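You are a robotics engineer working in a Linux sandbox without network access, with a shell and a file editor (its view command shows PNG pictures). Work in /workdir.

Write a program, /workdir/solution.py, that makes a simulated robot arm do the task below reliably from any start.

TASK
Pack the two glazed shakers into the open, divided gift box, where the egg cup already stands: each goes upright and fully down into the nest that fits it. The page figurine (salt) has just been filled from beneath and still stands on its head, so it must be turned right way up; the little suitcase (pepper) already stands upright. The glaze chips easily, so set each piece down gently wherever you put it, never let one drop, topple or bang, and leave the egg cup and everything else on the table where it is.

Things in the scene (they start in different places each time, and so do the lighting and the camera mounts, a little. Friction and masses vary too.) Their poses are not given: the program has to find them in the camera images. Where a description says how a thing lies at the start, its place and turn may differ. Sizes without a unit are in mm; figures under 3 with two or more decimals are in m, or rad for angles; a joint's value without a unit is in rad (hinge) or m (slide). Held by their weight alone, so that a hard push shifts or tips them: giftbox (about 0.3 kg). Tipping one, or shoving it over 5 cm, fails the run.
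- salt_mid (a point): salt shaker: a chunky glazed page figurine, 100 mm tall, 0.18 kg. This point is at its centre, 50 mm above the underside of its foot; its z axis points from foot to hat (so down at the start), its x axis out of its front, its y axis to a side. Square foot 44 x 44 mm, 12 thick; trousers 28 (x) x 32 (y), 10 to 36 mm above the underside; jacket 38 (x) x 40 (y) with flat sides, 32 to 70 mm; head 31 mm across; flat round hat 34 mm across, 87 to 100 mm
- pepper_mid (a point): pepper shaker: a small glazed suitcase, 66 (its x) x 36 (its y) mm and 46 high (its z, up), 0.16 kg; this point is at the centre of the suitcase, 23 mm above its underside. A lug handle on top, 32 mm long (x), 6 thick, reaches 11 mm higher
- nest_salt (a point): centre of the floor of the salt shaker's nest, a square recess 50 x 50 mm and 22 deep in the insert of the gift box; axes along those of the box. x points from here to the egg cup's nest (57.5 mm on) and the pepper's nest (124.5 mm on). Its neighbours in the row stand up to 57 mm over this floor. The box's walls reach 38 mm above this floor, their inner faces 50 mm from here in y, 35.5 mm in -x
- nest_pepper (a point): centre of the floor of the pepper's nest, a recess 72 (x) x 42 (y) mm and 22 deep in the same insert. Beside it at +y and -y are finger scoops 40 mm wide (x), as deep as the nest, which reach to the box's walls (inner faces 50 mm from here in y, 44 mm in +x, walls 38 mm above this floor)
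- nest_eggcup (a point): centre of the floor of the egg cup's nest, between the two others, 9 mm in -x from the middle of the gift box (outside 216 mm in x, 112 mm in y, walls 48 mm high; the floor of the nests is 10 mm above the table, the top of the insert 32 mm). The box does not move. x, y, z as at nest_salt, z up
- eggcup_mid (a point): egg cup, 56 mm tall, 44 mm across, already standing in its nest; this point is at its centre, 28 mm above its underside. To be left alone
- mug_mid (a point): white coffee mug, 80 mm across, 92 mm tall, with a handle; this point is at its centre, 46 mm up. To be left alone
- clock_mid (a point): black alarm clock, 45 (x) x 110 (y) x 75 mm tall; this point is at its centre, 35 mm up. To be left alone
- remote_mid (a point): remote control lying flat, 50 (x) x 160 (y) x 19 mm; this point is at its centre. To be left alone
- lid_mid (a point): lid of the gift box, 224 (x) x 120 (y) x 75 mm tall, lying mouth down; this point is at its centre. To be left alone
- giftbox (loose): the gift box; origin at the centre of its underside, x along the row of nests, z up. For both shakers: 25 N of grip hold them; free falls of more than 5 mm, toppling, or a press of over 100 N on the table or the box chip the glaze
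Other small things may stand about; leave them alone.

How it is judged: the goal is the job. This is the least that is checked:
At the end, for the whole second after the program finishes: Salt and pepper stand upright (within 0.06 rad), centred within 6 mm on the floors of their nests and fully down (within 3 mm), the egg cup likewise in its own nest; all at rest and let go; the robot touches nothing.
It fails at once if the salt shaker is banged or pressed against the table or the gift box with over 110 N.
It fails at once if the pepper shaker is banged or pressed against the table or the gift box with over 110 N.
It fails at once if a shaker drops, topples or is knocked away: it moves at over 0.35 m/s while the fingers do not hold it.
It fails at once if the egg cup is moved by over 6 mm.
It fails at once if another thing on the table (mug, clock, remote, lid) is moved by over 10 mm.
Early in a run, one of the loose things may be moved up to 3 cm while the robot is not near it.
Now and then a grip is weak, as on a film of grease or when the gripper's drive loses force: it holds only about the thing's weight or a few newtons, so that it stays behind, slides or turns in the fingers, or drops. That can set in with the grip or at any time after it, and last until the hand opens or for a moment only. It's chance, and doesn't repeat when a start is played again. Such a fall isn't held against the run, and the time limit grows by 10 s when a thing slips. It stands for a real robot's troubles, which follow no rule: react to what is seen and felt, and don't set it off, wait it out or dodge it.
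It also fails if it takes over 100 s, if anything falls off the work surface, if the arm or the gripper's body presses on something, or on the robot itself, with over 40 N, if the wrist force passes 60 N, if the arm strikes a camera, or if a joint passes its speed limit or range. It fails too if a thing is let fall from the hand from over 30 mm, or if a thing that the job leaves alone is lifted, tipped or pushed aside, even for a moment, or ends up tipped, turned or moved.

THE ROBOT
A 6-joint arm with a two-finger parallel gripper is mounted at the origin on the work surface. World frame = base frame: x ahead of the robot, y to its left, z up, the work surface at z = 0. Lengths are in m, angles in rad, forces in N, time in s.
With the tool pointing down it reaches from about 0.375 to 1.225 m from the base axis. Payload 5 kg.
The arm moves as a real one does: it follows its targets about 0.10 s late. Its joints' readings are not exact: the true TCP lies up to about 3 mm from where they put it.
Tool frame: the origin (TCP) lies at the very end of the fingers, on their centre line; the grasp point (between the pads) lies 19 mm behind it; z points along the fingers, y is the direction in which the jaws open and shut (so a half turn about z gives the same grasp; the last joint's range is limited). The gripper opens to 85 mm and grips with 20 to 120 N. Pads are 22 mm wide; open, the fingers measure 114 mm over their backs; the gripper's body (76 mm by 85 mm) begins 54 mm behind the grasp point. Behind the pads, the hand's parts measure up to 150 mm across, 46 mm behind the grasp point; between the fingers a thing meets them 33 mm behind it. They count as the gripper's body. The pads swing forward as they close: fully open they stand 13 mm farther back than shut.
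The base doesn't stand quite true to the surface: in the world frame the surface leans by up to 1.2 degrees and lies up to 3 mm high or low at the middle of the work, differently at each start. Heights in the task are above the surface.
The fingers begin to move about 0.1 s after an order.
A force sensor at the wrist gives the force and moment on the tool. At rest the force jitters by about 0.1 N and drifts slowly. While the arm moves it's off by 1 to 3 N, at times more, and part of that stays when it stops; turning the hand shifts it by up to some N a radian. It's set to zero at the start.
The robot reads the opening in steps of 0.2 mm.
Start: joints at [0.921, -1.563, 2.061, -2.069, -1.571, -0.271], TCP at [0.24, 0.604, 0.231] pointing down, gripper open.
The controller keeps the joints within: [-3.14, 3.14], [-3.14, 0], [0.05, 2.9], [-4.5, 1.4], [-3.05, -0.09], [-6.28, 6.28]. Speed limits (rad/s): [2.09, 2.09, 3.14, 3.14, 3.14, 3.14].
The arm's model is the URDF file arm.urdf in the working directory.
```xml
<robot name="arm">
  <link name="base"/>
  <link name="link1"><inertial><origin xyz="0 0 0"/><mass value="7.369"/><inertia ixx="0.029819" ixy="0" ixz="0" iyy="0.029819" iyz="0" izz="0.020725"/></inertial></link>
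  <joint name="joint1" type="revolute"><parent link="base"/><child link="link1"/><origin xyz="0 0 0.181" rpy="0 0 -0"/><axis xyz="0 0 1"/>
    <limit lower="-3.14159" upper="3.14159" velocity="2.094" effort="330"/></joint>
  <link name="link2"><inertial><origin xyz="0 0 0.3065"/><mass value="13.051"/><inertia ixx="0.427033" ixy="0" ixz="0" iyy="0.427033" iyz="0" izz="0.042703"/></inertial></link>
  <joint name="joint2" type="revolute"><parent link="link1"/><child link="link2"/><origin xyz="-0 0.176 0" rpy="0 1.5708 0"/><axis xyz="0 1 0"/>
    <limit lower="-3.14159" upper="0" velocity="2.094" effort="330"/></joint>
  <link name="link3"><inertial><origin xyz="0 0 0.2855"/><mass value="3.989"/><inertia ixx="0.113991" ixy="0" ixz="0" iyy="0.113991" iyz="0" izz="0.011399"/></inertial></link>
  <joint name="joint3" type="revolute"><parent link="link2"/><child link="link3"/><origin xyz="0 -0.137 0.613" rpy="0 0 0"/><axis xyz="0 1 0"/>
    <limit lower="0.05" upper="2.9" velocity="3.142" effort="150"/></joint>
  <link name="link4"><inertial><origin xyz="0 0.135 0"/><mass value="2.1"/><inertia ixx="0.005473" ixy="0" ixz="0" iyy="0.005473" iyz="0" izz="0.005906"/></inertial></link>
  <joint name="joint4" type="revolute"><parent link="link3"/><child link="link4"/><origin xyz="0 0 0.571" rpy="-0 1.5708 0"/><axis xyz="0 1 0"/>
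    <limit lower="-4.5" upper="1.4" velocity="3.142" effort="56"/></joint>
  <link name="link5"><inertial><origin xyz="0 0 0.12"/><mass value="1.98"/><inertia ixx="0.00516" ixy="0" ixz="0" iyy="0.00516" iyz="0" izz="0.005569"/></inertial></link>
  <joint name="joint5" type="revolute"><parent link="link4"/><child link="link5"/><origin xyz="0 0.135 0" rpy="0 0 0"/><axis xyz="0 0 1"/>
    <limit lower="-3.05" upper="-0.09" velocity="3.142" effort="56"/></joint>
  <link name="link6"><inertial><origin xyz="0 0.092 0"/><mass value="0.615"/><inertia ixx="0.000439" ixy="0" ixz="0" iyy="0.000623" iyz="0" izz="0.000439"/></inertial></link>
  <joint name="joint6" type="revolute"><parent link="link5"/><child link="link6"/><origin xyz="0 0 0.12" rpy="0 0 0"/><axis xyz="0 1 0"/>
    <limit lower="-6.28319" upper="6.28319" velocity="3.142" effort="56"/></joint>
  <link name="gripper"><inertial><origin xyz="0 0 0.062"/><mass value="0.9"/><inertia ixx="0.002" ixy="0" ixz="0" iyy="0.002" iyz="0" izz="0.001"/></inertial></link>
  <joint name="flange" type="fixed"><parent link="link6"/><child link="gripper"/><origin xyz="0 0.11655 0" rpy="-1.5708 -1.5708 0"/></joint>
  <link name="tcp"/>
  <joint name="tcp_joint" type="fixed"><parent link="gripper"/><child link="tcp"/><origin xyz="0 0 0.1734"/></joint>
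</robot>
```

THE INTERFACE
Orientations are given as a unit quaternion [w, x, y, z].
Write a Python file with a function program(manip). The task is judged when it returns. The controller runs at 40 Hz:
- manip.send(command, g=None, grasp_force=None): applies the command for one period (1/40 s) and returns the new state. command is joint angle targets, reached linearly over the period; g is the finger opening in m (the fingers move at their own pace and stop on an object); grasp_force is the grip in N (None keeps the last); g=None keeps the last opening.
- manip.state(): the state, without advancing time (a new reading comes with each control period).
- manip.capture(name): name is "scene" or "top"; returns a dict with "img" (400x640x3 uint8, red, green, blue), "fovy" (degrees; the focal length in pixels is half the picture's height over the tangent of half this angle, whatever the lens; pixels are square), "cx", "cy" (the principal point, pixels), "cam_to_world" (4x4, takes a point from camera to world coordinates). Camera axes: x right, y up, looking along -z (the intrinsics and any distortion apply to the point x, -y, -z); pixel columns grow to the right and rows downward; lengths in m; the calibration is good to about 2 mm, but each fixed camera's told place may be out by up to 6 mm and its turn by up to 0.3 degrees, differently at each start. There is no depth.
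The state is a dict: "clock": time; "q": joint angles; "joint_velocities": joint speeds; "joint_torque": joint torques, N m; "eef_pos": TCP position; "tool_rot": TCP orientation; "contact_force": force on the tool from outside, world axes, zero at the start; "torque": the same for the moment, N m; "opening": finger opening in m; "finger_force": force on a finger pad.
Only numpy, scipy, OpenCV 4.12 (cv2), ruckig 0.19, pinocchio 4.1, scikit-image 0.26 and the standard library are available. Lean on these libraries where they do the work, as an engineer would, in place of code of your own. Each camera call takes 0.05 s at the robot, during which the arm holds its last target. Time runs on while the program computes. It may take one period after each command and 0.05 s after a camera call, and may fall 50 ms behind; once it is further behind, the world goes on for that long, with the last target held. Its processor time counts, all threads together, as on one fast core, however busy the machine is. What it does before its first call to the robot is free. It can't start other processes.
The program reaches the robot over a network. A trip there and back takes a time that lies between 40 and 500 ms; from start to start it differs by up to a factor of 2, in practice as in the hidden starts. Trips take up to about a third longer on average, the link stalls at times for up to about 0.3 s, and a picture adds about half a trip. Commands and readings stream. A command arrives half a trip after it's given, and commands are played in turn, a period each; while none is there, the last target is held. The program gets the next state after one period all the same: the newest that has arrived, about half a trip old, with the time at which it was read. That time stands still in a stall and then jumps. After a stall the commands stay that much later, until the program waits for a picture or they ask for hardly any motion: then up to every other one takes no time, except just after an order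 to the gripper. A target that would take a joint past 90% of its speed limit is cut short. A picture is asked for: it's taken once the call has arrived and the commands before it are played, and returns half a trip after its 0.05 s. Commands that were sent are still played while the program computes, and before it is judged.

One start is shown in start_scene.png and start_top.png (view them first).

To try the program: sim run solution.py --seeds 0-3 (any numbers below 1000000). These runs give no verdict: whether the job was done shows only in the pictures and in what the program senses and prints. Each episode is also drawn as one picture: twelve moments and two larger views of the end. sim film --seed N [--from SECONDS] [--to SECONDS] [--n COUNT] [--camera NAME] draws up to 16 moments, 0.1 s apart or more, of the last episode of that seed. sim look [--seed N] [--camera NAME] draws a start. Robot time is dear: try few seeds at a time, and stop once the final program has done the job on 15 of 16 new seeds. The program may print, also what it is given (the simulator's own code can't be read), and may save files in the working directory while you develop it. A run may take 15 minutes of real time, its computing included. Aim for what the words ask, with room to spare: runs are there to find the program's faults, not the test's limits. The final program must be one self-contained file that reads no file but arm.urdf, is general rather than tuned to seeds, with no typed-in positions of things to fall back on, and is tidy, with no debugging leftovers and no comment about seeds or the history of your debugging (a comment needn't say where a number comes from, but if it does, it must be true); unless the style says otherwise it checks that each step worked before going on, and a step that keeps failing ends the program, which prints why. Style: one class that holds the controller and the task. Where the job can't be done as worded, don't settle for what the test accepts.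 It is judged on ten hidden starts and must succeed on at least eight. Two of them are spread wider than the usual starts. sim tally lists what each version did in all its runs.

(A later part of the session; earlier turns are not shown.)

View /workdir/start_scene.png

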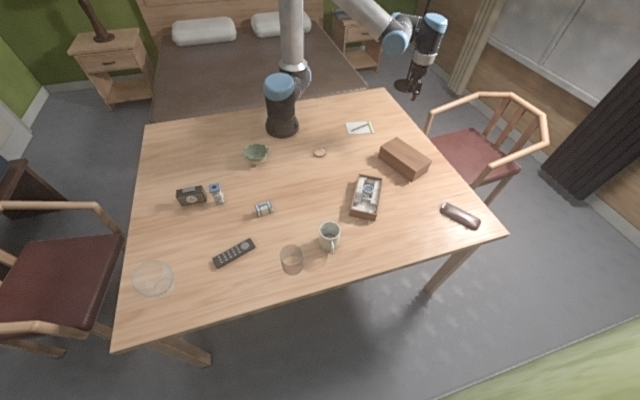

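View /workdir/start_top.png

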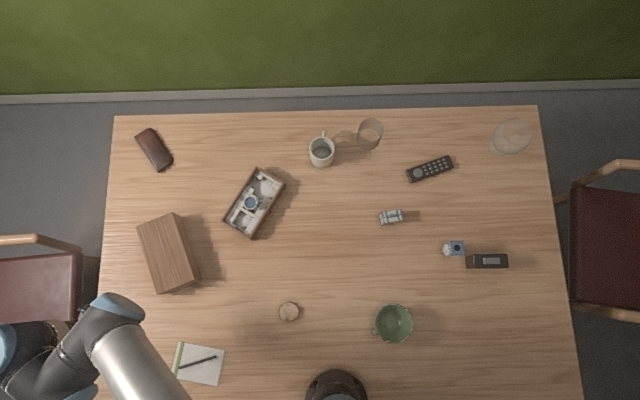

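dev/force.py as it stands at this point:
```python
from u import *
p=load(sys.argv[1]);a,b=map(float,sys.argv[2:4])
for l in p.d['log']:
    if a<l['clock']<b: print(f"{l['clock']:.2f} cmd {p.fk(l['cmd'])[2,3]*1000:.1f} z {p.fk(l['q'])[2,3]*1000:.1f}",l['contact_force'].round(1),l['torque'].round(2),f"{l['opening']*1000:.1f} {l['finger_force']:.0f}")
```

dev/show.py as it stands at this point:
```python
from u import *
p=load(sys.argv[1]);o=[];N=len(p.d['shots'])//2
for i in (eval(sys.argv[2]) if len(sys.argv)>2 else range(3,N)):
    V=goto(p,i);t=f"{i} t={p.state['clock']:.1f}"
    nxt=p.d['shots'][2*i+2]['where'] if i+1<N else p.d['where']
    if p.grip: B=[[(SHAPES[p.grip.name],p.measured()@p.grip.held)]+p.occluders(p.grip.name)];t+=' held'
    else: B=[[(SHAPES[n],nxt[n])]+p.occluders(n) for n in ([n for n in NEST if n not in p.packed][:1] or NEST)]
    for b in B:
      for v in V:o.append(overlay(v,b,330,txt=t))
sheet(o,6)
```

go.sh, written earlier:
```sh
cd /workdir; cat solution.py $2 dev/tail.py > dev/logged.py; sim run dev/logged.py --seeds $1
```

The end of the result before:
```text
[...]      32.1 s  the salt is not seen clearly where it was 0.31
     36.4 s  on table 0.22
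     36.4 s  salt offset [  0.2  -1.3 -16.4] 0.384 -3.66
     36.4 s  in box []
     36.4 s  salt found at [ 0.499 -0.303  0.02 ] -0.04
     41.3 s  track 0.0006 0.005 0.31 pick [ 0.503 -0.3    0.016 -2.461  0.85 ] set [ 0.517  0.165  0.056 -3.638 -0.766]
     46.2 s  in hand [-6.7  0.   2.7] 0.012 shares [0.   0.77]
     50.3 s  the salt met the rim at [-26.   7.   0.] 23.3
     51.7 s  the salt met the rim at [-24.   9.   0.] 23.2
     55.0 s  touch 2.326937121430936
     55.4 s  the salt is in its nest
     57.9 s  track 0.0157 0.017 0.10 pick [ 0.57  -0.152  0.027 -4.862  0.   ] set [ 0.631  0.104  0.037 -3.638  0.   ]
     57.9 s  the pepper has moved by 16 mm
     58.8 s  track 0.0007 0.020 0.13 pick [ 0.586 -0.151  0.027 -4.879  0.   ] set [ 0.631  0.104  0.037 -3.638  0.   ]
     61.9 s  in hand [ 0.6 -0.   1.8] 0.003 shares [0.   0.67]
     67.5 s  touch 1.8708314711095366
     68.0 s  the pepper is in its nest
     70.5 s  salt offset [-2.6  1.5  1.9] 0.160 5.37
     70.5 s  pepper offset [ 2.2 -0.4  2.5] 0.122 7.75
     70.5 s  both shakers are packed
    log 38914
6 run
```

```bash
cd /workdir; python3 dev/force.py 44668 11.6 12.4; echo; python3 dev/force.py 48591 13.5 14.2;echo; python3 dev/force.py 88235 33 34.5 | awk 'NR%3==0'; echo;  python3 dev/force.py 30736 37.2 38.3 | awk 'NR%2==0';echo; python3 dev/force.py 92161 47 52 | awk 'NR%8==0'; python3 dev/show.py 38914 "range(N-8,N-1)"
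```

View /tmp/z.png

```text
11.62 cmd 60.2 z 84.7 [ 0.7  0.3 -1.7] [ 1.4  -1.31 -0.02] 43.3 35
11.64 cmd 57.2 z 81.0 [ 0.3  0.5 -2.4] [ 1.41 -1.35 -0.03] 43.3 35
11.67 cmd 54.7 z 77.2 [ 1.1 -0.3 -2.5] [ 1.46 -1.36 -0.01] 43.3 35
11.69 cmd 52.8 z 73.4 [ 0.6 -0.1 -2.1] [ 1.46 -1.38 -0.02] 43.3 35
11.72 cmd 51.3 z 69.6 [ 0.6  0.7 -2.4] [ 1.5  -1.4  -0.02] 43.3 35
11.74 cmd 50.3 z 65.9 [ 0.6  0.9 -2.7] [ 1.52 -1.43 -0.01] 43.3 35
11.77 cmd 49.7 z 62.6 [ 0.5  1.5 -2.6] [ 1.53 -1.45 -0.01] 43.3 35
11.78 cmd 49.4 z 60.5 [ 0.1  1.3 -2.5] [ 1.54 -1.46 -0.02] 43.3 35
11.82 cmd 49.3 z 56.8 [ 0.8  0.6 -3.4] [ 1.57 -1.49 -0.02] 43.3 35
11.84 cmd 49.3 z 54.5 [ 0.7  0.9 -3.4] [ 1.57 -1.47 -0.02] 43.3 35
11.87 cmd 49.3 z 52.7 [ 0.7  1.1 -3.5] [ 1.58 -1.47 -0.03] 43.3 35
11.89 cmd 49.3 z 51.3 [ 1.   0.4 -3.4] [ 1.56 -1.47 -0.03] 43.3 35
11.92 cmd 49.3 z 50.4 [ 0.9  0.6 -3. ] [ 1.56 -1.45 -0.04] 43.3 35
11.94 cmd 48.9 z 49.8 [ 1.   0.6 -2.5] [ 1.52 -1.43 -0.02] 43.3 35
11.97 cmd 48.2 z 49.4 [ 0.9  0.5 -2.5] [ 1.5  -1.41 -0.02] 43.3 35
11.99 cmd 47.0 z 49.2 [ 0.9  0.5 -2.5] [ 1.47 -1.4  -0.02] 43.3 35
12.02 cmd 45.5 z 49.1 [ 0.6  0.7 -2.2] [ 1.45 -1.4  -0.04] 43.3 35
12.04 cmd 43.7 z 49.1 [ 0.6  0.3 -0.3] [ 1.09 -1.05 -0.03] 44.8 0
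12.07 cmd 43.7 z 49.0 [0.7 0.4 0.4] [ 1.08 -1.04 -0.  ] 45.2 0
12.09 cmd 43.9 z 48.7 [0.6 0.4 0.3] [ 1.06 -1.03 -0.  ] 45.2 0
12.12 cmd 44.3 z 48.1 [ 3.   6.9 -3.7] [ 2.29 -1.66 -0.45] 42.9 11
12.14 cmd 45.3 z 47.3 [-1.6  5.4 23.6] [-1.51  2.86 -1.09] 41.5 25
12.17 cmd 46.8 z 46.7 [-3.3  8.  43.6] [-4.13  6.19 -1.77] 41.7 29
12.19 cmd 46.7 z 46.4 [-4.2  7.8 52.1] [-5.37  7.54 -1.89] 41.7 31

13.51 cmd 51.6 z 58.7 [-0.9 -0.5 -2.7] [ 1.07 -1.9   0.02] 43.6 27
13.53 cmd 51.6 z 56.5 [-0.2  0.  -3.1] [ 1.06 -1.9   0.01] 43.6 27
13.56 cmd 51.6 z 54.8 [ 0.1 -0.4 -3.7] [ 1.06 -1.89  0.01] 43.6 27
13.58 cmd 51.6 z 53.5 [ 0.  -0.2 -2.9] [ 1.06 -1.88  0.02] 43.6 27
13.61 cmd 51.6 z 52.6 [ 0.3 -0.1 -2.8] [ 1.03 -1.85  0.03] 43.6 27
13.62 cmd 51.2 z 52.2 [-0.2  0.1 -2.8] [ 1.04 -1.83  0.01] 43.6 27
13.66 cmd 50.5 z 51.7 [-0.2  0.2 -2.4] [ 1.03 -1.8   0.01] 43.6 27
13.68 cmd 49.4 z 51.5 [ 0.   0.  -2.2] [ 1.02 -1.79  0.03] 43.6 27
13.71 cmd 47.9 z 51.5 [ 0.2 -0.1 -2.1] [ 1.   -1.78  0.03] 43.6 27
13.73 cmd 46.0 z 51.4 [ 0.  -0.1 -2. ] [ 0.99 -1.77  0.02] 43.6 27
13.76 cmd 44.0 z 51.4 [ 0.   0.  -1.9] [ 1.   -1.76  0.  ] 43.6 27
13.78 cmd 42.0 z 51.4 [ 0.   0.1 -1.6] [ 0.98 -1.75  0.02] 43.6 27
13.81 cmd 40.0 z 51.4 [ 0.   0.1 -1.4] [ 0.96 -1.71  0.04] 43.6 27
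13.83 cmd 38.0 z 51.1 [ 0.2 -0.1 -1.3] [ 0.97 -1.69  0.02] 43.6 27
13.86 cmd 36.0 z 50.6 [-0.1 -0.4 -1. ] [ 0.95 -1.67  0.01] 43.6 27
13.88 cmd 34.0 z 49.8 [-0.2 -0.4  0.9] [ 0.71 -1.29  0.04] 44.8 0
13.91 cmd 34.0 z 48.7 [ 0.7 -0.1  1.1] [ 0.72 -1.27  0.04] 45.6 0
13.93 cmd 34.2 z 47.3 [0.1 0.2 0.8] [ 0.72 -1.29  0.02] 45.6 0
13.96 cmd 34.7 z 45.6 [ 2.6 -1.7 -3. ] [ 0.71 -2.33  0.68] 44.2 2
13.98 cmd 35.6 z 43.8 [-0.5  7.3 42.6] [-2.19  6.47 -1.28] 42.5 28
14.01 cmd 43.8 z 42.7 [-2.2 12.6 59.5] [-2.49  9.67 -2.55] 42.5 32

33.07 cmd 127.0 z 117.3 [-1.1  0.5  0.6] [ 0.73 -1.61 -0.03] 37.6 27
33.13 cmd 131.3 z 121.1 [-1.3 -0.4 -0.5] [ 0.56 -1.66 -0.03] 37.6 27
33.22 cmd 135.1 z 125.8 [0.7 1.6 0.9] [ 0.26 -1.41 -0.04] 39.6 0
33.29 cmd 136.9 z 130.1 [ 0.9 -4.3 -2.3] [-0.37 -2.06  0.49] 33.8 2
33.37 cmd 137.7 z 133.9 [-0.1 -0.2 -1.8] [ 0.09 -1.58 -0.17] 32.8 28
33.44 cmd 138.0 z 136.3 [-1.   1.1 -0.3] [-0.13 -1.61 -0.09] 32.8 28
33.62 cmd 138.7 z 137.9 [-0.6 -0.9 -1.2] [-0.29 -1.67 -0.05] 32.8 28
33.68 cmd 141.6 z 138.0 [-0.2 -0.9 -1.5] [-0.3  -1.71 -0.03] 32.8 28
33.77 cmd 143.5 z 138.7 [-0.4 -0.4 -2.3] [-0.31 -1.76 -0.03] 32.8 28
33.84 cmd 142.7 z 141.0 [-0.3 -0.5 -2.1] [-0.3  -1.69 -0.02] 32.8 28
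33.91 cmd 140.6 z 142.7 [ 0.2  0.1 -1.2] [-0.2  -1.62 -0.1 ] 32.8 28
33.99 cmd 137.1 z 142.6 [-0.8  1.4 -1.2] [-0.18 -1.62 -0.15] 32.8 28
34.07 cmd 132.4 z 140.8 [-0.9  0.7 -1.8] [-0.17 -1.64 -0.2 ] 32.8 28
34.14 cmd 126.4 z 137.6 [-0.8  1.  -1.3] [-0.24 -1.62 -0.17] 32.8 28
34.22 cmd 119.2 z 133.2 [-0.5  0.4 -2.1] [-0.36 -1.6  -0.17] 32.8 28
34.29 cmd 111.4 z 127.6 [-5.9  0.4 27.7] [2.05 4.68 0.48] 32.8 29
34.37 cmd 123.6 z 121.6 [-10.9   5.7  68.7] [ 8.99 11.41  0.47] 32.8 62

37.23 cmd 52.7 z 53.7 [ 0.3  0.3 -1.4] [-0.04  0.08  0.01] 35.5 26
37.28 cmd 52.4 z 53.4 [ 0.1  0.2 -1.2] [-0.06  0.12  0.01] 35.5 26
37.33 cmd 52.1 z 53.0 [ 0.7  0.1 -1.3] [-0.04  0.11  0.01] 35.5 26
37.38 cmd 51.8 z 52.7 [ 0.5  0.  -1.5] [-0.03  0.1   0.03] 35.5 26
37.43 cmd 51.4 z 52.4 [ 0.5 -0.  -1.3] [-0.05  0.1   0.02] 35.5 26
37.48 cmd 51.1 z 52.1 [ 0.7 -0.1 -1.3] [-0.04  0.09  0.02] 35.5 26
37.53 cmd 50.4 z 51.8 [0.6 0.1 0.5] [-0.06  0.1   0.02] 37.1 0
37.58 cmd 48.0 z 51.5 [ 0.5 -0.1  0.4] [-0.03  0.08  0.02] 37.4 0
37.63 cmd 44.4 z 51.2 [ 0.6 -0.   0.6] [-0.01  0.09  0.05] 37.4 0
37.68 cmd 41.8 z 50.4 [ 0.2 -0.2  1.4] [-0.05  0.07  0.  ] 37.4 0
37.73 cmd 40.1 z 48.4 [0.8 0.5 1.3] [-0.05  0.06  0.03] 37.4 0
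37.78 cmd 39.0 z 45.6 [ 0.5 -0.3  0.1] [-0.04  0.08  0.02] 37.4 0
37.83 cmd 38.3 z 42.8 [ 0.9 -0.3 -0.4] [-0.05  0.1   0.02] 37.4 0
37.88 cmd 38.0 z 40.8 [-13.7  -2.   46.9] [-0.47  3.49  0.04] 35.5 26
37.93 cmd 40.8 z 40.6 [-14.6  -1.2  48.2] [-0.35  3.91  0.13] 35.5 25
37.98 cmd 40.8 z 40.5 [-14.5  -1.4  48.5] [-0.23  3.88  0.13] 35.5 25
38.03 cmd 40.8 z 40.9 [2.7 0.2 2.7] [-0.04 -0.44  0.  ] 35.5 26
38.08 cmd 40.8 z 40.9 [0.4 0.4 0.6] [-0.05 -0.1   0.02] 35.3 26
38.20 cmd 40.8 z 41.0 [1.2 0.3 0.7] [-0.07 -0.21  0.03] 35.3 26
38.25 cmd 41.5 z 41.0 [1.3 0.4 0.9] [-0.04 -0.22 -0.  ] 35.3 26

47.20 cmd 83.8 z 85.5 [-0.9  0.1 -2.1] [ 0.02  0.08 -0.01] 35.3 27
47.40 cmd 74.1 z 83.1 [-0.6  0.2 -0.6] [ 0.04  0.05 -0.01] 35.3 27
47.60 cmd 63.9 z 71.4 [-0.6  0.5 -1.8] [ 0.04  0.05 -0.02] 35.3 27
47.80 cmd 62.6 z 63.3 [-0.9  0.  -1.3] [ 0.01  0.05 -0.02] 35.3 27
48.00 cmd 61.2 z 62.1 [-0.6  0.3 -1. ] [ 0.04  0.05 -0.03] 35.3 27
48.20 cmd 59.9 z 60.8 [-0.7  0.2 -1. ] [ 0.03  0.06 -0.04] 35.3 27
48.40 cmd 58.6 z 59.5 [-0.3  0.3 -1. ] [ 0.03  0.05 -0.03] 35.3 27
48.60 cmd 57.3 z 58.2 [-0.6  0.2 -0.9] [ 0.02  0.06 -0.01] 35.3 27
48.80 cmd 56.0 z 57.0 [-0.6  0.1 -0.9] [0.03 0.04 0.  ] 35.3 27
49.00 cmd 54.7 z 55.7 [-0.6  0.3 -0.9] [ 0.04  0.07 -0.02] 35.3 27
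49.20 cmd 52.2 z 54.4 [-0.7  0.6 -1.2] [ 0.05  0.04 -0.03] 35.3 27
49.40 cmd 42.2 z 49.8 [-0.3 -0.1 -0.9] [ 0.04  0.04 -0.  ] 35.3 27
49.60 cmd 40.8 z 41.5 [-0.8  0.4 -1.6] [ 0.03  0.04 -0.02] 35.3 27
49.80 cmd 39.3 z 40.2 [-0.9  0.5 -1.3] [ 0.05  0.03 -0.01] 35.3 27
50.00 cmd 38.0 z 38.9 [-0.8  0.4 -1.4] [ 0.04  0.05 -0.01] 35.3 27
50.20 cmd 36.7 z 37.6 [-0.8  0.5 -1.3] [ 0.01  0.07 -0.02] 35.3 27
50.40 cmd 35.6 z 36.6 [-1.2 -0.9  2.6] [-0.23  0.14 -0.04] 35.5 27
50.60 cmd 34.6 z 35.6 [-0.5 -0.8  2.8] [-0.26  0.1  -0.03] 35.5 27
50.80 cmd 33.7 z 34.6 [-1.  -0.9  2.6] [-0.24  0.09 -0.01] 35.5 27
51.00 cmd 32.7 z 33.7 [-0.8 -0.7  2.7] [-0.22  0.09 -0.03] 35.5 27
51.20 cmd 31.7 z 32.7 [-0.9 -0.6  2.8] [-0.23  0.09 -0.02] 35.5 27
51.40 cmd 30.8 z 31.7 [-0.8 -0.4  3.1] [-0.25  0.11 -0.01] 35.5 27
51.60 cmd 29.8 z 30.8 [-0.7 -0.8  2.9] [-0.25  0.09 -0.03] 35.5 27
51.80 cmd 30.1 z 30.0 [-0.6 -0.6  2.8] [-0.22  0.07 -0.02] 35.5 27
Traceback (most recent call last):
  File "/workdir/dev/show.py", line 7, in <module>
    else: B=[[(SHAPES[n],nxt[n])]+p.occluders(n) for n in ([n for n in NEST if n not in p.packed][:1] or NEST)]
                         ~~~^^^
KeyError: 'salt'
```

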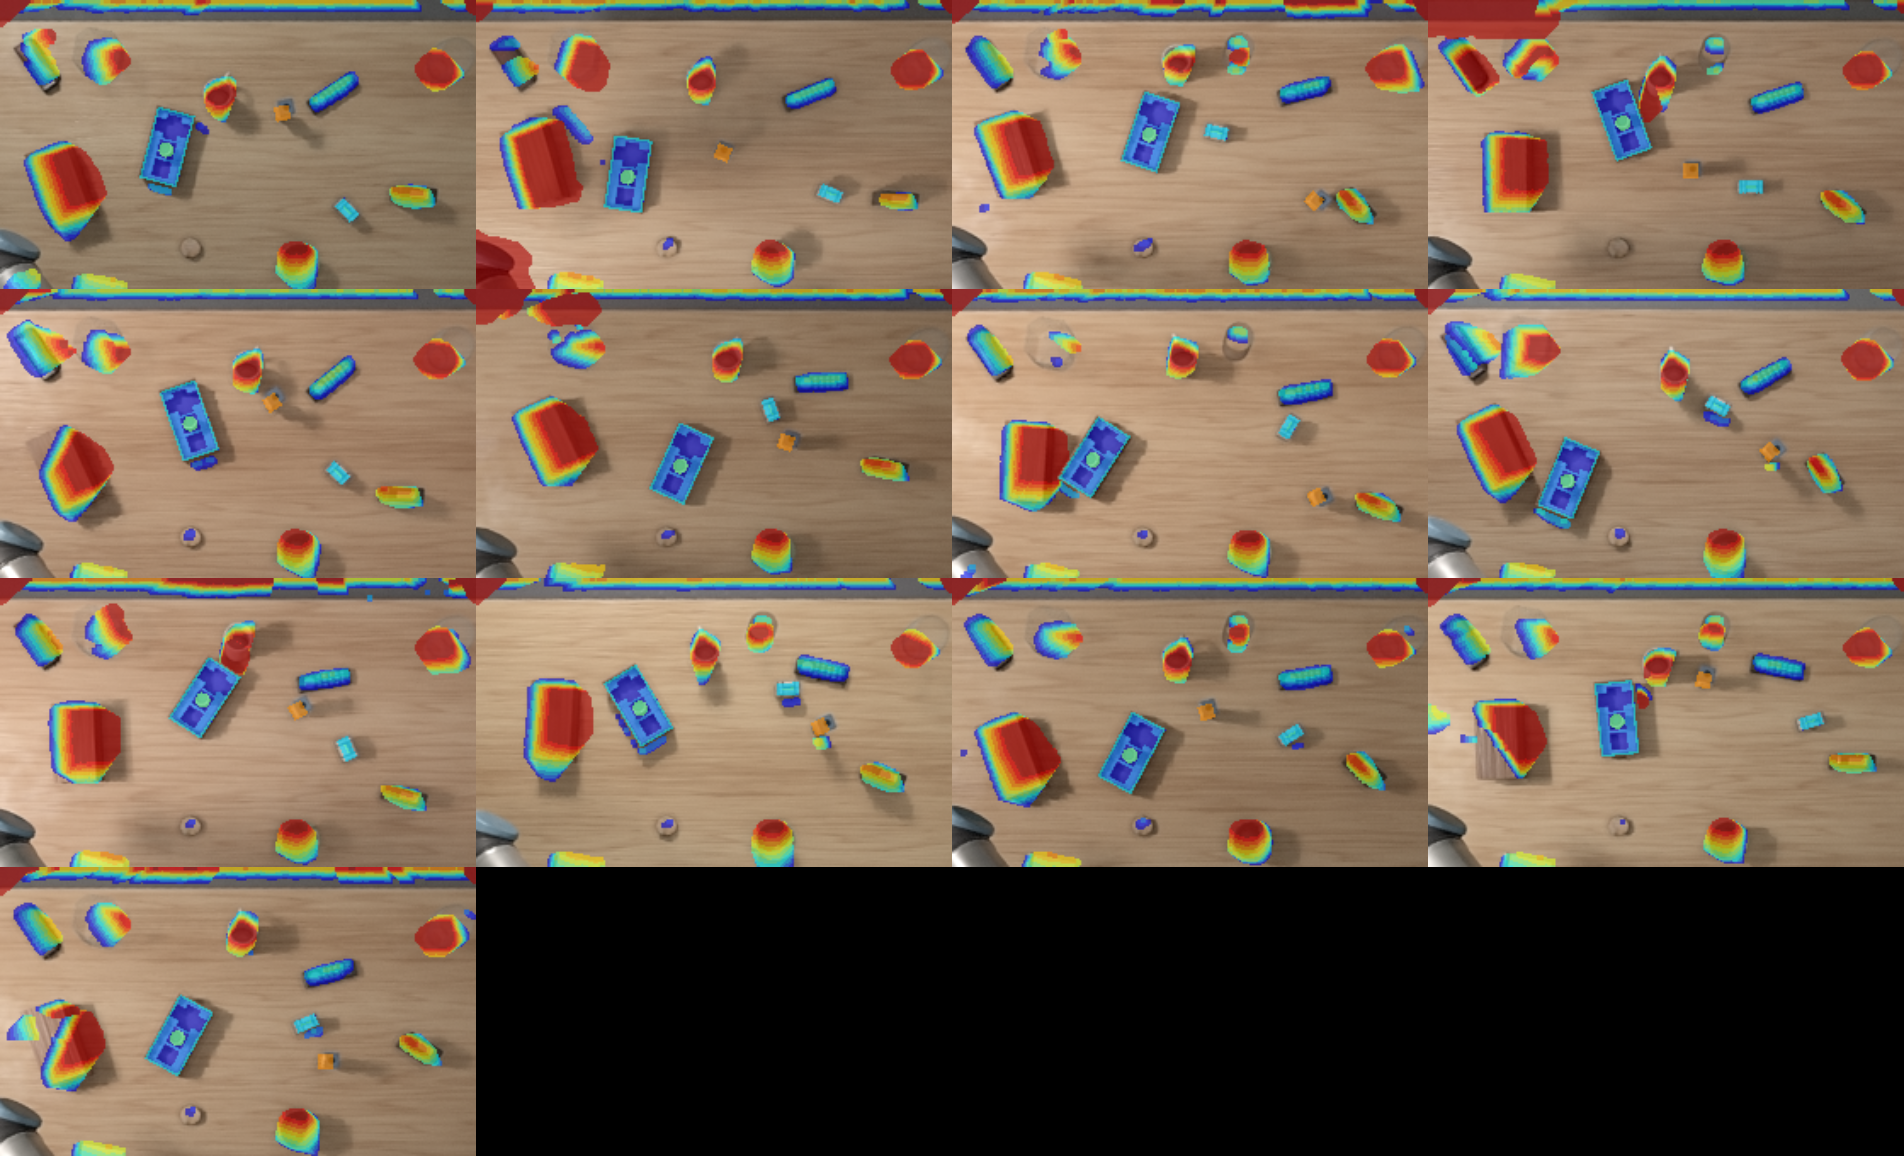

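```bash
cd /workdir && wc -l solution.py && sed -n 1,560p solution.py
```

```bash
cd /workdir && sed -n 560,1200p solution.py
```

```bash
cd /workdir && cat dev/go.sh dev/tail.py dev/drop.py dev/kin.py dev/u.py dev/show.py dev/force.py; sim tally
```

```text
1330 solution.py
"""Pack the salt and pepper shakers into the gift box.

The cameras are first calibrated against the robot's own hand, and the table's plane is found
by matching its grain between them. Poses come from fitting drawn models to the pictures.
A shaker is turned a quarter turn at a time: picked with the hand leaning one way and set
down with it leaning the other. So the salt is laid on its side and then stood in its nest.
Every grip is checked by feel and by eye, and every set-down ends on a light touch.

Poses are 4x4 matrices in the table's frame. A hand pose is (x, y, z, yaw, lean): the jaws'
axis is always level, and the hand leans about it.
"""
from functools import lru_cache
from itertools import product
from operator import itemgetter
from types import SimpleNamespace as Record

import cv2
import numpy as np
import pinocchio as pin
from ruckig import InputParameter, Ruckig, Trajectory
from scipy.optimize import least_squares
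from scipy.spatial import ConvexHull
from scipy.spatial.distance import cdist
from scipy.spatial.transform import Rotation
from skimage.feature import peak_local_max

PI, MM, DT = np.pi, 1e-3, 1 / 40
first = itemgetter(0)

# The task
NEST = {"salt": (-66.5 * MM, 0, 10 * MM), "pepper": (58 * MM, 0, 10 * MM)}   # in the box's frame
NEST_DEPTH = 22 * MM
HALF_HEIGHT = {"salt": 50 * MM, "pepper": 23 * MM}
LYING = {"salt": PI / 2 + 0.045, "pepper": PI / 2}   # the salt's foot is wider than its jacket

# Motion
GRIP_FORCE = 26.0
FREE_LIMITS = (0.7, 2.2, 2.0, 5.0)    # m/s, m/s^2, rad/s, rad/s^2
CARRY_LIMITS = (0.35, 1.2, 1.6, 3.5)
NEAR_LIMITS = (0.18, 0.8, 1.0, 3.0)
LEAD = 1.1 * MM       # how far a target may run ahead of the arm where a touch is possible
TOUCH_FORCE = 4.5
STEP_COST = 14.0      # of setting a shaker down and picking it up again; the planner's costs are in seconds
WRIST_SENSOR = (0, 0, -0.29)   # the point about which it gives the moment, in the tool frame
CALIBRATION_POSES = ((0.62, 0.22, 0.18, 0.2 - PI, 0.9), (0.62, -0.22, 0.18, -0.2 - PI, 0.9))

# Vision. Colours are (brightness, chroma), see `features`.
GREY = 0.4
WOOD, CREAM, WHITE = (1.0, 0.0), (1.12, 0.31), (0.96, 0.33)
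BLUE, BROWN, BLACK = (0.76, 0.55), (0.72, 0.08), (0.27, 0.36)
BLUR = (0.52, 1.3)    # pixels, in the two channels
GOOD_MISFIT, MAX_MISFIT = 0.3, 0.5
MIN_EVIDENCE = 1.5
ON_TABLE = np.diag([0.01, 0.01, 0, 0, 0, 0.2])[[0, 1, 5]]
ANYHOW = np.diag([0.01, 0.01, 0.005, 0.15, 0.15, 0.2])

# The map of the work area
CELL = 5 * MM
FLOOR = np.stack(np.meshgrid(np.arange(0.15, 1.0, CELL), np.arange(-0.7, 0.7, CELL), 0.0, indexing="ij"), -1)[:, :, 0]


# ---------------------------------------------------------------- geometry

def pose(xyz=(0, 0, 0), yaw=0.0, pitch=0.0, spin=0.0):
    """Transform from a position and Z-Y-Z angles."""
    T = np.eye(4)
    T[:3, :3] = pin.rpy.rpyToMatrix(0.0, float(pitch), float(yaw)) @ pin.rpy.rpyToMatrix(0.0, 0.0, float(spin))
    T[:3, 3] = xyz
    return T


def hand_pose(p):
    return pose(p[:3], p[3], PI + p[4])


def raised(p, height):
    return np.add(p, [0, 0, height, 0, 0])


def apply(T, points):
    return np.asarray(points) @ T[:3, :3].T + T[:3, 3]


def nudged(T, twist):
    """T shifted by twist[:3] and turned about its own origin by twist[3:]."""
    T = T.copy()
    T[:3, :3] = Rotation.from_rotvec(twist[3:]).as_matrix() @ T[:3, :3]
    T[:3, 3] += twist[:3]
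    return T


def difference(A, B):
    """Distance and angle between two poses."""
    return np.linalg.norm(A[:3, 3] - B[:3, 3]), np.linalg.norm(pin.log3(A[:3, :3].T @ B[:3, :3]))


def wrap(angle):
    return (angle + PI) % (2 * PI) - PI


def heading(T):
    return np.arctan2(T[1, 0], T[0, 0])


def cells(points):
    """Map indices under the points."""
    index = np.rint((points[..., :2] - FLOOR[0, 0, :2]) / CELL).astype(int)
    return tuple(np.clip(index[..., k], 0, FLOOR.shape[k] - 1) for k in (0, 1))


def grown(image, radius):
    return cv2.dilate(image, cv2.getStructuringElement(cv2.MORPH_ELLIPSE, (2 * radius + 1,) * 2))


# ---------------------------------------------------------------- models (sizes in mm)

def both(half):
    return -half, half


def convex(points, colour):
    hull = ConvexHull(np.array(points, float) * MM)
    return Record(corners=hull.points[hull.vertices], planes=np.unique(hull.equations.round(6), axis=0), colour=colour)


def block(xs, ys, zs, colour):
    return convex(list(product(xs, ys, zs)), colour)


def drum(rings, colour, x=0.0, sides=12):
    """A round part about a vertical axis, from (radius, height) rings."""
    angles = (np.arange(sides) + 0.5) * 2 * PI / sides
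    return convex([(x + 1.02 * r * np.cos(a), 1.02 * r * np.sin(a), z) for r, z in rings for a in angles], colour)


def shape(parts, noise=(0.07, 0.025)):
    """A body made of convex parts, with points that fill it for clearance checks. `noise` is how
    far its picture may stray from the drawing, in brightness and chroma."""
    fill = np.vstack([(p.corners[:, None] * t + p.corners * (1 - t)).reshape(-1, 3)
                      for p in parts for t in (0.25, 0.5)])
    corners = np.vstack([p.corners for p in parts])
    fill = fill[np.unique(np.rint(fill / (8 * MM)), axis=0, return_index=True)[1]]
    return Record(parts=parts, corners=corners, points=np.vstack([corners, fill]), noise=noise)


def cushion(half, zs, bevel, colour):
    """A square block with bevelled edges."""
    inner, heights = both(half - bevel), (zs[0] + bevel, zs[1] - bevel)
    return convex([*product(both(half), inner, heights), *product(inner, both(half), heights),
                   *product(inner, inner, zs)], colour)


def salt_shape():
    return shape([cushion(22, (-50, -38), 1.8, BLUE), drum([(9.5, -50.2), (9.5, -49)], BLACK),
                  cushion(15, (-42, -14), 3.5, CREAM), cushion(19.5, (-18, 20), 4.2, CREAM),
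                  drum([(11, 20), (11, 22.5)], BLUE, sides=8), drum([(10, 22), (15.3, 28), (15.3, 37)], CREAM),
                  drum([(17, 37), (17, 40.5)], CREAM), drum([(16.7, 40.5), (16.7, 50)], BLUE)])


def pepper_shape():
    parts = [block(both(32.7), both(17.7), both(22.7), CREAM), block(both(16), both(3), (23, 34), BLUE),
             block(both(32.9), both(1), both(22.9), BLUE)]
    for s in (-1, 1):
        parts.append(block((s * 15, s * 21), both(18), both(23), BLUE))
        parts += [block((s * 27, s * 33), both(18), (t * 14, t * 23), BLUE) for t in (-1, 1)]
    return shape(parts)


def box_shape():
    """The gift box with its insert and the egg cup."""
    parts = [block(both(102), both(50), (0, 10), WHITE),
             drum([(14, 30), (22, 52), (22, 64)], WHITE, x=-9), drum([(16.5, 63), (16.5, 64.2)], BLUE, x=-9)]
    parts += [block(xs, both(50), (10, 32), WHITE) for xs in ((-102, -91.5), (-41.5, -34), (16, 22), (94, 102))]
    for s in (-1, 1):
        parts += [block(both(108), (s * 50, s * 56), (0, 48), BROWN),
                  block((s * 102, s * 108), both(50), (0, 48), BROWN)]
        parts += [block(xs, (s * y, s * 50), (10, 32), WHITE)
                  for xs, y in (((-91.5, -41.5), 25), ((-34, 16), 25), ((22, 38), 21), ((78, 94), 21))]
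    return shape(parts, noise=(0.3, 0.025))   # the walls cast sharp shadows on the insert


@lru_cache(maxsize=None)
def hand_shape(opening):
    """The gripper's palm and four-bar fingers, in the tool frame."""
    root, crank = np.array([13.2, -101.7]), np.array([30.6, -107.7])
    y = opening / 2 + 7.5
    knuckle = np.array([y, root[1] + np.sqrt(57.5 ** 2 - (y - root[0]) ** 2)])
    heel = knuckle + [18, -6.5]
    span = np.linalg.norm(heel - crank)
    angle = np.arctan2(*(heel - crank)[::-1]) - np.arccos((span ** 2 + 31.8 ** 2 - 48 ** 2) / (2 * span * 31.8))
    elbow = crank + 31.8 * np.array([np.cos(angle), np.sin(angle)])

    def bar(a, b, thickness, half_width):
        along = (b - a) / np.linalg.norm(b - a) * thickness / 2
        across = along[::-1] * [1, -1]
        outline = [end + out * k * along + side * w * across for end, out in ((a, -1), (b, 1))
                   for k, w in ((0.3, 1), (1, 0.4)) for side in (-1, 1)]
        return [(x, *p) for p in outline for x in both(half_width)]

    finger = [bar(root, knuckle, 10.2, 14.1), bar(elbow, heel, 10.2, 11.9),
              bar(crank, elbow + [0, 3], 11, 4), bar(knuckle, heel, 11, 6.2),
              list(product(both(10), (y - 7.5, y - 0.3), knuckle[1] + np.array([7, 42.5]))),
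              list(product(both(6.3), (y - 3, y + 5.4), knuckle[1] + np.array([0, 36.7])))]
    palm = [(x, w, z) for half, z in ((37, -128), (39.3, -102), (18.3, -74.4))
            for x, w in product(both(9.2), both(half))]
    return shape([convex(np.array(p) * [1, s, 1], BLACK) for p in finger for s in (-1, 1)] + [convex(palm, BLACK)])


SHAPES = {"salt": salt_shape(), "pepper": pepper_shape(), "box": box_shape()}
HAND_BASE = shape([drum([(35.8, -200), (35.8, -127.6)], BLACK)])


def hand_bodies(opening, T):
    return [(hand_shape(round(opening / MM)), T), (HAND_BASE, T)]


# ---------------------------------------------------------------- pictures

def project(view, points):
    """Pixel coordinates and depths of points."""
    p = (points - view.T[:3, 3]) @ view.T[:3, :3]
    depth = -p[..., 2]
    return view.centre + view.f * p[..., :2] * [1, -1] / depth[..., None], depth


def rays(view, u, v):
    """Directions through pixels, scaled to unit depth."""
    d = np.stack([(u - view.centre[0]) / view.f, (view.centre[1] - v) / view.f, -np.ones_like(u)], -1)
    return d @ view.T[:3, :3].T


def at_height(view, pixel, z):
    d = rays(view, *np.asarray(pixel, float))
    return view.T[:3, 3] + d * (z - view.T[2, 3]) / d[2]


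def sample(view, image, points):
    """The image's values where a grid of points is seen."""
    return cv2.remap(image, project(view, points)[0].astype(np.float32), None, cv2.INTER_LINEAR)


def window(view, body, T, margin):
    """The image rectangle (u0, v0, u1, v1) around a body."""
    uv, size = project(view, apply(T, body.corners))[0], view.img.shape[1::-1]
    lo = np.clip(np.floor(uv.min(0) - margin), 0, np.subtract(size, 2))
    return (*lo.astype(int), *np.clip(np.ceil(uv.max(0) + margin + 1), lo + 2, size).astype(int))


def crop(image, roi):
    return image[roi[1]:roi[3], roi[0]:roi[2]]


def blur(image, sigma):
    image = np.ascontiguousarray(image, np.float32)
    return cv2.GaussianBlur(image, (0, 0), sigma, borderType=cv2.BORDER_REPLICATE).reshape(image.shape)


def halve(image):
    return cv2.resize(np.asarray(image, np.float32), None, fx=0.5, fy=0.5, interpolation=cv2.INTER_AREA)


def table_colour(view, rgb):
    """The bare table's colour at every pixel: a robust quadratic fit over the work area."""
    uv = project(view, FLOOR[10:-10:5, 8:-8:5].reshape(-1, 3))[0]
    uv = uv[((uv > 0) & (uv < np.subtract(rgb.shape[1::-1], 1))).all(1)].round().astype(int)
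    grid = np.dstack(np.meshgrid(np.arange(rgb.shape[1]), np.arange(rgb.shape[0])))
    u, v = ((np.clip(grid, uv.min(0), uv.max(0)) - uv.mean(0)) / uv.std(0)).transpose(2, 0, 1)
    basis = np.dstack([np.ones_like(u), u, v, u * u, u * v, v * v])
    A, colours = basis[uv[:, 1], uv[:, 0]], rgb[uv[:, 1], uv[:, 0]].astype(float)
    error = colours - np.median(colours, 0)
    for scale in (25, 15, 8, 6, 6):
        weight = 1 / (1 + ((error ** 2).mean(1) + 9 * error.var(1)) / scale ** 2)[:, None]
        coefficients = np.linalg.lstsq(A * weight, colours * weight, rcond=None)[0]
        error = colours - A @ coefficients
    return np.maximum(basis @ coefficients, 20).astype(np.float32)


def features(rgb, wood):
    """Brightness (1 on the bare table) and chroma (0 on the bare table, GREY on grey)."""
    luma, chroma = np.float32([0.299, 0.587, 0.114]), np.float32([1, 0, -1])
    rgb = rgb.astype(np.float32)
    return np.dstack([rgb @ luma / (wood @ luma), GREY * (1 - rgb @ chroma / np.maximum(wood @ chroma, 20))])


def blueness(image):
    """Zero on the table, whether lit or shaded."""
    return image[..., 1] + GREY * (image[..., 0] - 1)


def render(view, roi, bodies, fine):
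    """Ray-cast (shape, pose) bodies with fine x fine samples to a pixel.

    Returns each sample's face number (0 is the background) and inverse depth, each face's
    expected colour, normal and material, and which samples show the first body."""
    u, v = [(np.arange((roi[k + 2] - roi[k]) * fine) + 0.5) / fine - 0.5 + roi[k] for k in (0, 1)]
    d = rays(view, *np.meshgrid(u, v)).astype(np.float32)
    face, near = np.zeros(d.shape[:2], int), np.zeros(d.shape[:2], np.float32)
    faces, ends = [np.array([[*WOOD, 0, 0, 1, 0]])], []
    for body, T in bodies:
        eye = (view.T[:3, 3] - T[:3, 3]) @ T[:3, :3]
        for part in body.parts:
            uv = (project(view, apply(T, part.corners))[0] - roi[:2] + 0.5) * fine
            lo, hi = np.maximum(uv.min(0), 0).astype(int), np.maximum(uv.max(0) + 1, 0).astype(int)
            cut = np.s_[lo[1]:hi[1], lo[0]:hi[0]]
            if not face[cut].size:
                continue
            normals = part.planes[:, :3] @ T[:3, :3].T
            gap = part.planes[:, :3] @ eye + part.planes[:, 3] + 1e-9
            front = gap > 0
            inverse = (normals / -gap[:, None]).astype(np.float32) @ d[cut].reshape(-1, 3).T
            entering = inverse[front]
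            entry = entering.min(0).reshape(face[cut].shape)
            hit = (entry > inverse[~front].max(0).reshape(entry.shape)) & (entry > near[cut])
            face[cut][hit] = sum(map(len, faces)) + entering[:, hit.ravel()].argmin(0)
            near[cut][hit] = entry[hit]
            shaded = part.colour * (1 - np.outer(1 - normals[front, 2].clip(-0.3), [0.21, 0.2]))
            faces.append(np.hstack([shaded, normals[front], np.full((len(shaded), 1), sum(part.colour))]))
        ends.append(sum(map(len, faces)))
    return face, near, np.vstack(faces), (face > 0) & (face < ends[0])


def visible_share(view, body, T, others):
    """How much of a body is hidden neither by the others nor by the arm."""
    roi = window(view, body, T, 1)
    whole = render(view, roi, [(body, T)], 1)[3].sum()
    return (render(view, roi, [(body, T), *others], 1)[3] * crop(view.free, roi)).sum() / max(whole, 1)


def blurred_drawing(face, faces):
    """What the camera would make of a rendering with 2 x 2 samples to a pixel."""
    drawing = halve(faces[face, :2])
    return np.dstack([blur(drawing[..., k], sigma) for k, sigma in enumerate(BLUR)])


def match(view, body, T, reach, others=()):
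    """Slide a drawing of the body, lit and shaded, over the picture by up to `reach` pixels.

    Returns the least misfit (0 is perfect, 1 is no better than bare table) and its shift."""
    roi = window(view, body, T, 3)
    face, _, faces, own = render(view, roi, [(body, T), *others], 2)
    drawing = blurred_drawing(face, faces)
    weight = np.minimum(1, 4 * blur(halve(own), 1.2)) * crop(view.free, roi)
    u, v = (np.clip(np.arange(roi[k] - reach, roi[k + 2] + reach), 0, view.img.shape[1 - k] - 1) for k in (0, 1))
    seen, drawing = (np.dstack([0.4 * im[..., 0], blueness(im)]) for im in (view.img[np.ix_(v, u)], drawing))
    power = cv2.matchTemplate((seen ** 2).sum(2), weight, cv2.TM_CCORR)
    overlap = cv2.matchTemplate(seen, drawing * weight[..., None], cv2.TM_CCORR)
    energy = (weight[..., None] * drawing ** 2).sum() + 1e-6
    gain = np.clip(overlap / energy, 0.6, 1.15)
    signal = (weight[..., None] * (drawing - np.float32([0.4, 0])) ** 2).sum() + 1e-6
    misfit, _, where, _ = cv2.minMaxLoc((power / gain ** 2 - 2 * overlap / gain + energy + 1e-6) / signal)
    return misfit, np.subtract(where, reach)


def unexplained(view, centre, bodies):
    """How much the surroundings of a point differ from a drawing of the bodies."""
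    roi = window(view, Record(corners=np.array(list(product(*[both(0.08)] * 3)))), pose(centre), 0)
    face, _, faces, _ = render(view, roi, bodies, 2)
    gap = 0.85 * blur(blueness(halve(faces[face, :2])), 1.3) - blur(blueness(crop(view.img, roi)), 0.8)
    return (np.minimum(gap ** 2, 0.05) * crop(view.free, roi)).sum()


def evidence(view, before, body, T, others):
    """How much better a drawing of the body explains its pixels than an earlier picture does."""
    roi = window(view, body, T, 3)
    face, _, faces, own = render(view, roi, [(body, T), *others], 2)
    drawing, seen = blurred_drawing(face, faces), crop(view.img, roi)
    errors = [np.minimum((seen - image) ** 2 @ [0.2, 1], 0.03) for image in (crop(before.img, roi), drawing)]
    return ((errors[0] - 0.7 * errors[1]) * halve(own) * crop(view.free, roi)).sum()


def edge_motion(view, roi, T, face, near, own, fine):
    """The body's drawn edges: the faces on either side, the sample, and its motion per twist."""
    edges = []
    for axis, (dr, dc) in enumerate(((0, 1), (1, 0))):
        r, c = np.nonzero(face[dr:, dc:] != face[:face.shape[0] - dr, :face.shape[1] - dc])
        second = near[r + dr, c + dc] > near[r, c]
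        rr, cc = r + dr * second, c + dc * second
        r, c, rr, cc = (a[own[rr, cc]] for a in (r, c, rr, cc))
        d = rays(view, (cc + 0.5) / fine - 0.5 + roi[0], (rr + 0.5) / fine - 0.5 + roi[1])
        lever = view.T[:3, 3] + d / near[rr, cc, None] - T[:3, 3]
        side, back = view.T[:3, axis], view.T[:3, 2]
        flow = (1 - 2 * axis) * view.f * near[rr, cc, None] * (side + np.outer(d @ side, back))
        edges.append((face[r, c], face[r + dr, c + dc], rr, cc, np.hstack([flow, np.cross(lever, flow)])))
    return map(np.concatenate, zip(*edges))


def normal_equations(view, body, T, others, fine=3):
    """Gauss-Newton terms for a twist of the body, from one picture.

    The faces' colours and the background are estimated along the way, so that light and
    shadow have little pull on the pose."""
    H, g = np.zeros((6, 6)), np.zeros(6)
    roi = window(view, body, T, 5)
    face, near, faces, own = render(view, roi, [(body, T), *others], fine)
    if not own.any():
        return H, g
    seen, backdrop, usable = crop(view.img, roi), crop(view.backdrop, roi), crop(view.free, roi)
    present = np.bincount(face.ravel(), minlength=len(faces)) > 0
    present[0] = True
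    face, faces = (np.cumsum(present) - 1)[face], faces[present][1:]
    (h, w), n = usable.shape, len(faces) + 1
    pixel = (np.arange(h * fine) // fine)[:, None] * w + np.arange(w * fine) // fine
    cover = np.bincount((pixel * n + face).ravel(), minlength=h * w * n).reshape(h, w, n).astype(np.float32) / fine ** 2
    before, after, r, c, flow = edge_motion(view, roi, T, face, near, own, fine)
    where = pixel[r, c]
    alike = np.exp(-cdist(*[faces[:, 2:] * [2, 2, 2, 200]] * 2, "sqeuclidean"))
    stiffness = np.linalg.inv(alike + 0.05 * np.eye(n - 1))

    for k, sigma in enumerate(BLUR):
        mix = blur(cover, sigma)
        bare = (mix[..., 0] > 0.97) * usable
        change, count = (blur(a, 1.2) + 0.02 * blur(a, 4) for a in ((seen - backdrop)[..., k] * bare, bare))
        ground = backdrop[..., k] + change / (count + 1e-5)
        A, y = mix.reshape(-1, n)[:, 1:], (seen[..., k] - mix[..., 0] * ground).ravel()
        weight = usable.ravel()
        for _ in range(2):
            AW = A.T * weight
            solver = np.linalg.inv(AW @ A + stiffness)
            colour = (solver @ (AW @ y + stiffness @ faces[:, k])).astype(np.float32)
            error = y - A @ colour
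            weight = usable.ravel() / (1 + (error / (2.5 * body.noise[k])) ** 2)
        one, other = (np.where(f > 0, colour[f - 1], ground.ravel()[where]) for f in (before, after))
        J = np.stack([np.bincount(where, f * (one - other) / fine, h * w) for f in flow.T], -1)
        J = blur(J.reshape(h, w, 6), sigma).reshape(-1, 6)
        JW, coupling = J.T * weight, AW @ J
        H += (JW @ J - coupling.T @ solver @ coupling) / body.noise[k] ** 2
        g += JW @ error / body.noise[k] ** 2
    return H, g


def refine(views, body, T, freedom, others=(), rounds=8):
    """Fit a body's pose to the pictures. The rows of `freedom` are the twists that it may
    make, each as large as its uncertainty."""
    x = np.zeros(len(freedom))
    for _ in range(rounds if views else 0):
        terms = [normal_equations(view, body, nudged(T, x @ freedom), others) for view in views]
        H, g = (0.1 * sum(t) for t in zip(*terms))   # neighbouring pixels are far from independent
        step = np.linalg.solve(freedom @ H @ freedom.T + np.eye(len(x)), freedom @ g - x)
        x += 1.25 * step
        if np.abs(step @ freedom * [1, 1, 1, 0.05, 0.05, 0.05]).max() < 0.15 * MM:
            break
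    return nudged(T, x @ freedom)


def slid(view, T, shift):
    """T moved at its own height so that its image moves by `shift` pixels."""
    T = T.copy()
    T[:3, 3] = at_height(view, project(view, T[:3, 3])[0] + shift, T[2, 3])
    return T


def table_plane(views):
    """The table's pose: the plane on which both cameras see the same grain."""
    grid = FLOOR[20:-15, 20:-20:2]
    middle = grid.mean((0, 1))
    basis = np.dstack([np.ones(grid.shape[:2]), grid[..., :2] - middle[:2]])
    things = [(np.abs(blueness(v.img)) > 0.06) | (v.img[..., 0] < 0.55) for v in views]
    bare = sum(sample(v, grown(t.astype(np.float32), 4), grid) for v, t in zip(views, things)) == 0
    shades = [v.img[..., 0].copy() for v in views]

    def residual(x):
        points = grid + (basis @ x)[..., None] * [0, 0, 1]
        gap = sample(views[0], shades[0], points) - sample(views[1], shades[1], points)
        return (blur(gap, 0.9) - blur(gap, 3))[bare] / 0.008

    steps = np.diag([1 * MM, 0.004, 0.004])
    fit = least_squares(residual, np.zeros(3), loss="cauchy", x_scale=np.diag(steps), max_nfev=12, xtol=1e-2,
                        jac=lambda x: np.array([(residual(x + s) - residual(x - s)) / (2 * s.sum()) for s in steps]).T)
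    height, slope_x, slope_y = fit.x
    return nudged(pose(middle), [0, 0, height, slope_y, -slope_x, 0]) @ pose(-middle)


def silhouettes(view, bodies):
    mask = np.zeros(view.img.shape[:2], np.uint8)
    for body, T in bodies:
        roi = window(view, body, T, 1)
        crop(mask, roi)[render(view, roi, [(body, T)], 1)[3]] = 1
    return grown(mask, 2)


def clutter_mask(view, other, known):
    """Where a picture shows unknown things, and where it shows the known bodies."""
    own, corners = silhouettes(view, known), FLOOR[[0, 0, -1, -1], [0, -1, -1, 0]]
    # Glass and wooden things differ from what the other camera sees there, which shadows do not.
    warp = cv2.getPerspectiveTransform(*(project(v, corners)[0].astype(np.float32) for v in (other, view)))
    theirs = cv2.warpPerspective(other.img[..., 0] * (1 - silhouettes(other, known)), warp, own.shape[::-1])
    parallax = blur(theirs - view.img[..., 0], 1)
    redness = blur((view.rgb / view.wood) @ [1, -1, 0], 1)
    bright = view.img[..., 0]
    mask = ((blueness(view.img) > 0.08) | (bright < 0.45) | ((redness > 0.04) & (bright > 0.65))
            | ((parallax > 0.09) & (bright < 0.92)))
    mask = cv2.morphologyEx((mask & (own == 0)).astype(np.uint8), cv2.MORPH_OPEN, np.ones((2, 2)))
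    mask = cv2.morphologyEx(mask, cv2.MORPH_CLOSE, np.ones((3, 3)))
    for outline in cv2.findContours(mask, cv2.RETR_LIST, cv2.CHAIN_APPROX_SIMPLE)[0]:
        if max(cv2.boundingRect(outline)[2:]) < 110:
            cv2.fillConvexPoly(mask, cv2.convexHull(outline), 1)
    return np.dstack([mask, own])


def clutter_heights(views, known):
    """Height map of all that stands on the table, apart from the known bodies: the space that
    both cameras see as filled and that has support from below."""
    masks = [clutter_mask(view, other, known) for view, other in (views, views[::-1])]
    heights = np.zeros(FLOOR.shape[:2], np.float32)
    support = (grown(body_heights(known), 1) == 0).astype(np.uint8)
    allowed = support > 0
    for z in np.arange(0.005, 0.13, 0.01):
        a, b = (sample(view, mask, FLOOR + [0, 0, z]) > 0 for view, mask in zip(views, masks))
        inside = a.any(2) & b.any(2) & (a[..., 0] | b[..., 0]) & allowed & (support > 0)
        inside = cv2.morphologyEx(inside.astype(np.uint8), cv2.MORPH_OPEN, np.ones((3, 3)))
        heights[inside > 0] = z + 0.005
        if z > 0.02:
            support = grown(inside, 1)
    return heights


def body_heights(bodies):
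    """Height map of known bodies, drawn from far above."""
    far = 100.0
    view = Record(T=pose(FLOOR[0, 0] + [0, 0, far], PI / 2), f=far / CELL, centre=np.zeros(2),
                  img=np.empty(FLOOR.shape[:2]))
    heights = np.zeros(FLOOR.shape[:2], np.float32)
    for body, T in bodies:
        roi = window(view, body, T, 1)
        near = render(view, roi, [(body, T)], 1)[1]
        np.maximum(crop(heights, roi), far - 1 / np.maximum(near, 1 / far), out=crop(heights, roi))
    return heights


def resting(body, T, heights=None):
    """T raised or lowered until the body touches the table, or a height map (with some play)."""
    points = apply(T, body.points)
    ground = 0 if heights is None else heights[cells(0.85 * points + 0.15 * T[:3, 3])]
    return nudged(T, [0, 0, (ground - points[:, 2]).max(), 0, 0, 0])


# ---------------------------------------------------------------- the controller and the task

class Packer:
    def __init__(self, manip):
        cv2.setNumThreads(1)
        self.manip = manip
        self.model = pin.buildModelFromUrdf("arm.urdf")
        self.data = self.model.createData()
        self.tcp = self.model.getFrameId("tcp")
        for opening in (*range(34, 70), 85):
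            hand_shape(opening)

        self.table = np.eye(4)      # the table's frame in the base frame
        self.cameras = {}           # lens, pose and table colour of each camera
        self.where = {}             # last known poses of the box and the shakers
        self.box_clarity = 3.0      # how well the box was seen when its pose was taken
        self.packed = set()
        self.clutter = np.zeros(FLOOR.shape[:2], np.float32)
        self.heights = [self.clutter] * 3
        self.grip = None            # the grip on the shaker in the hand

        self.state = manip.state()
        self.q = np.array(self.state["q"])
        self.jaws = self.state["opening"]
```

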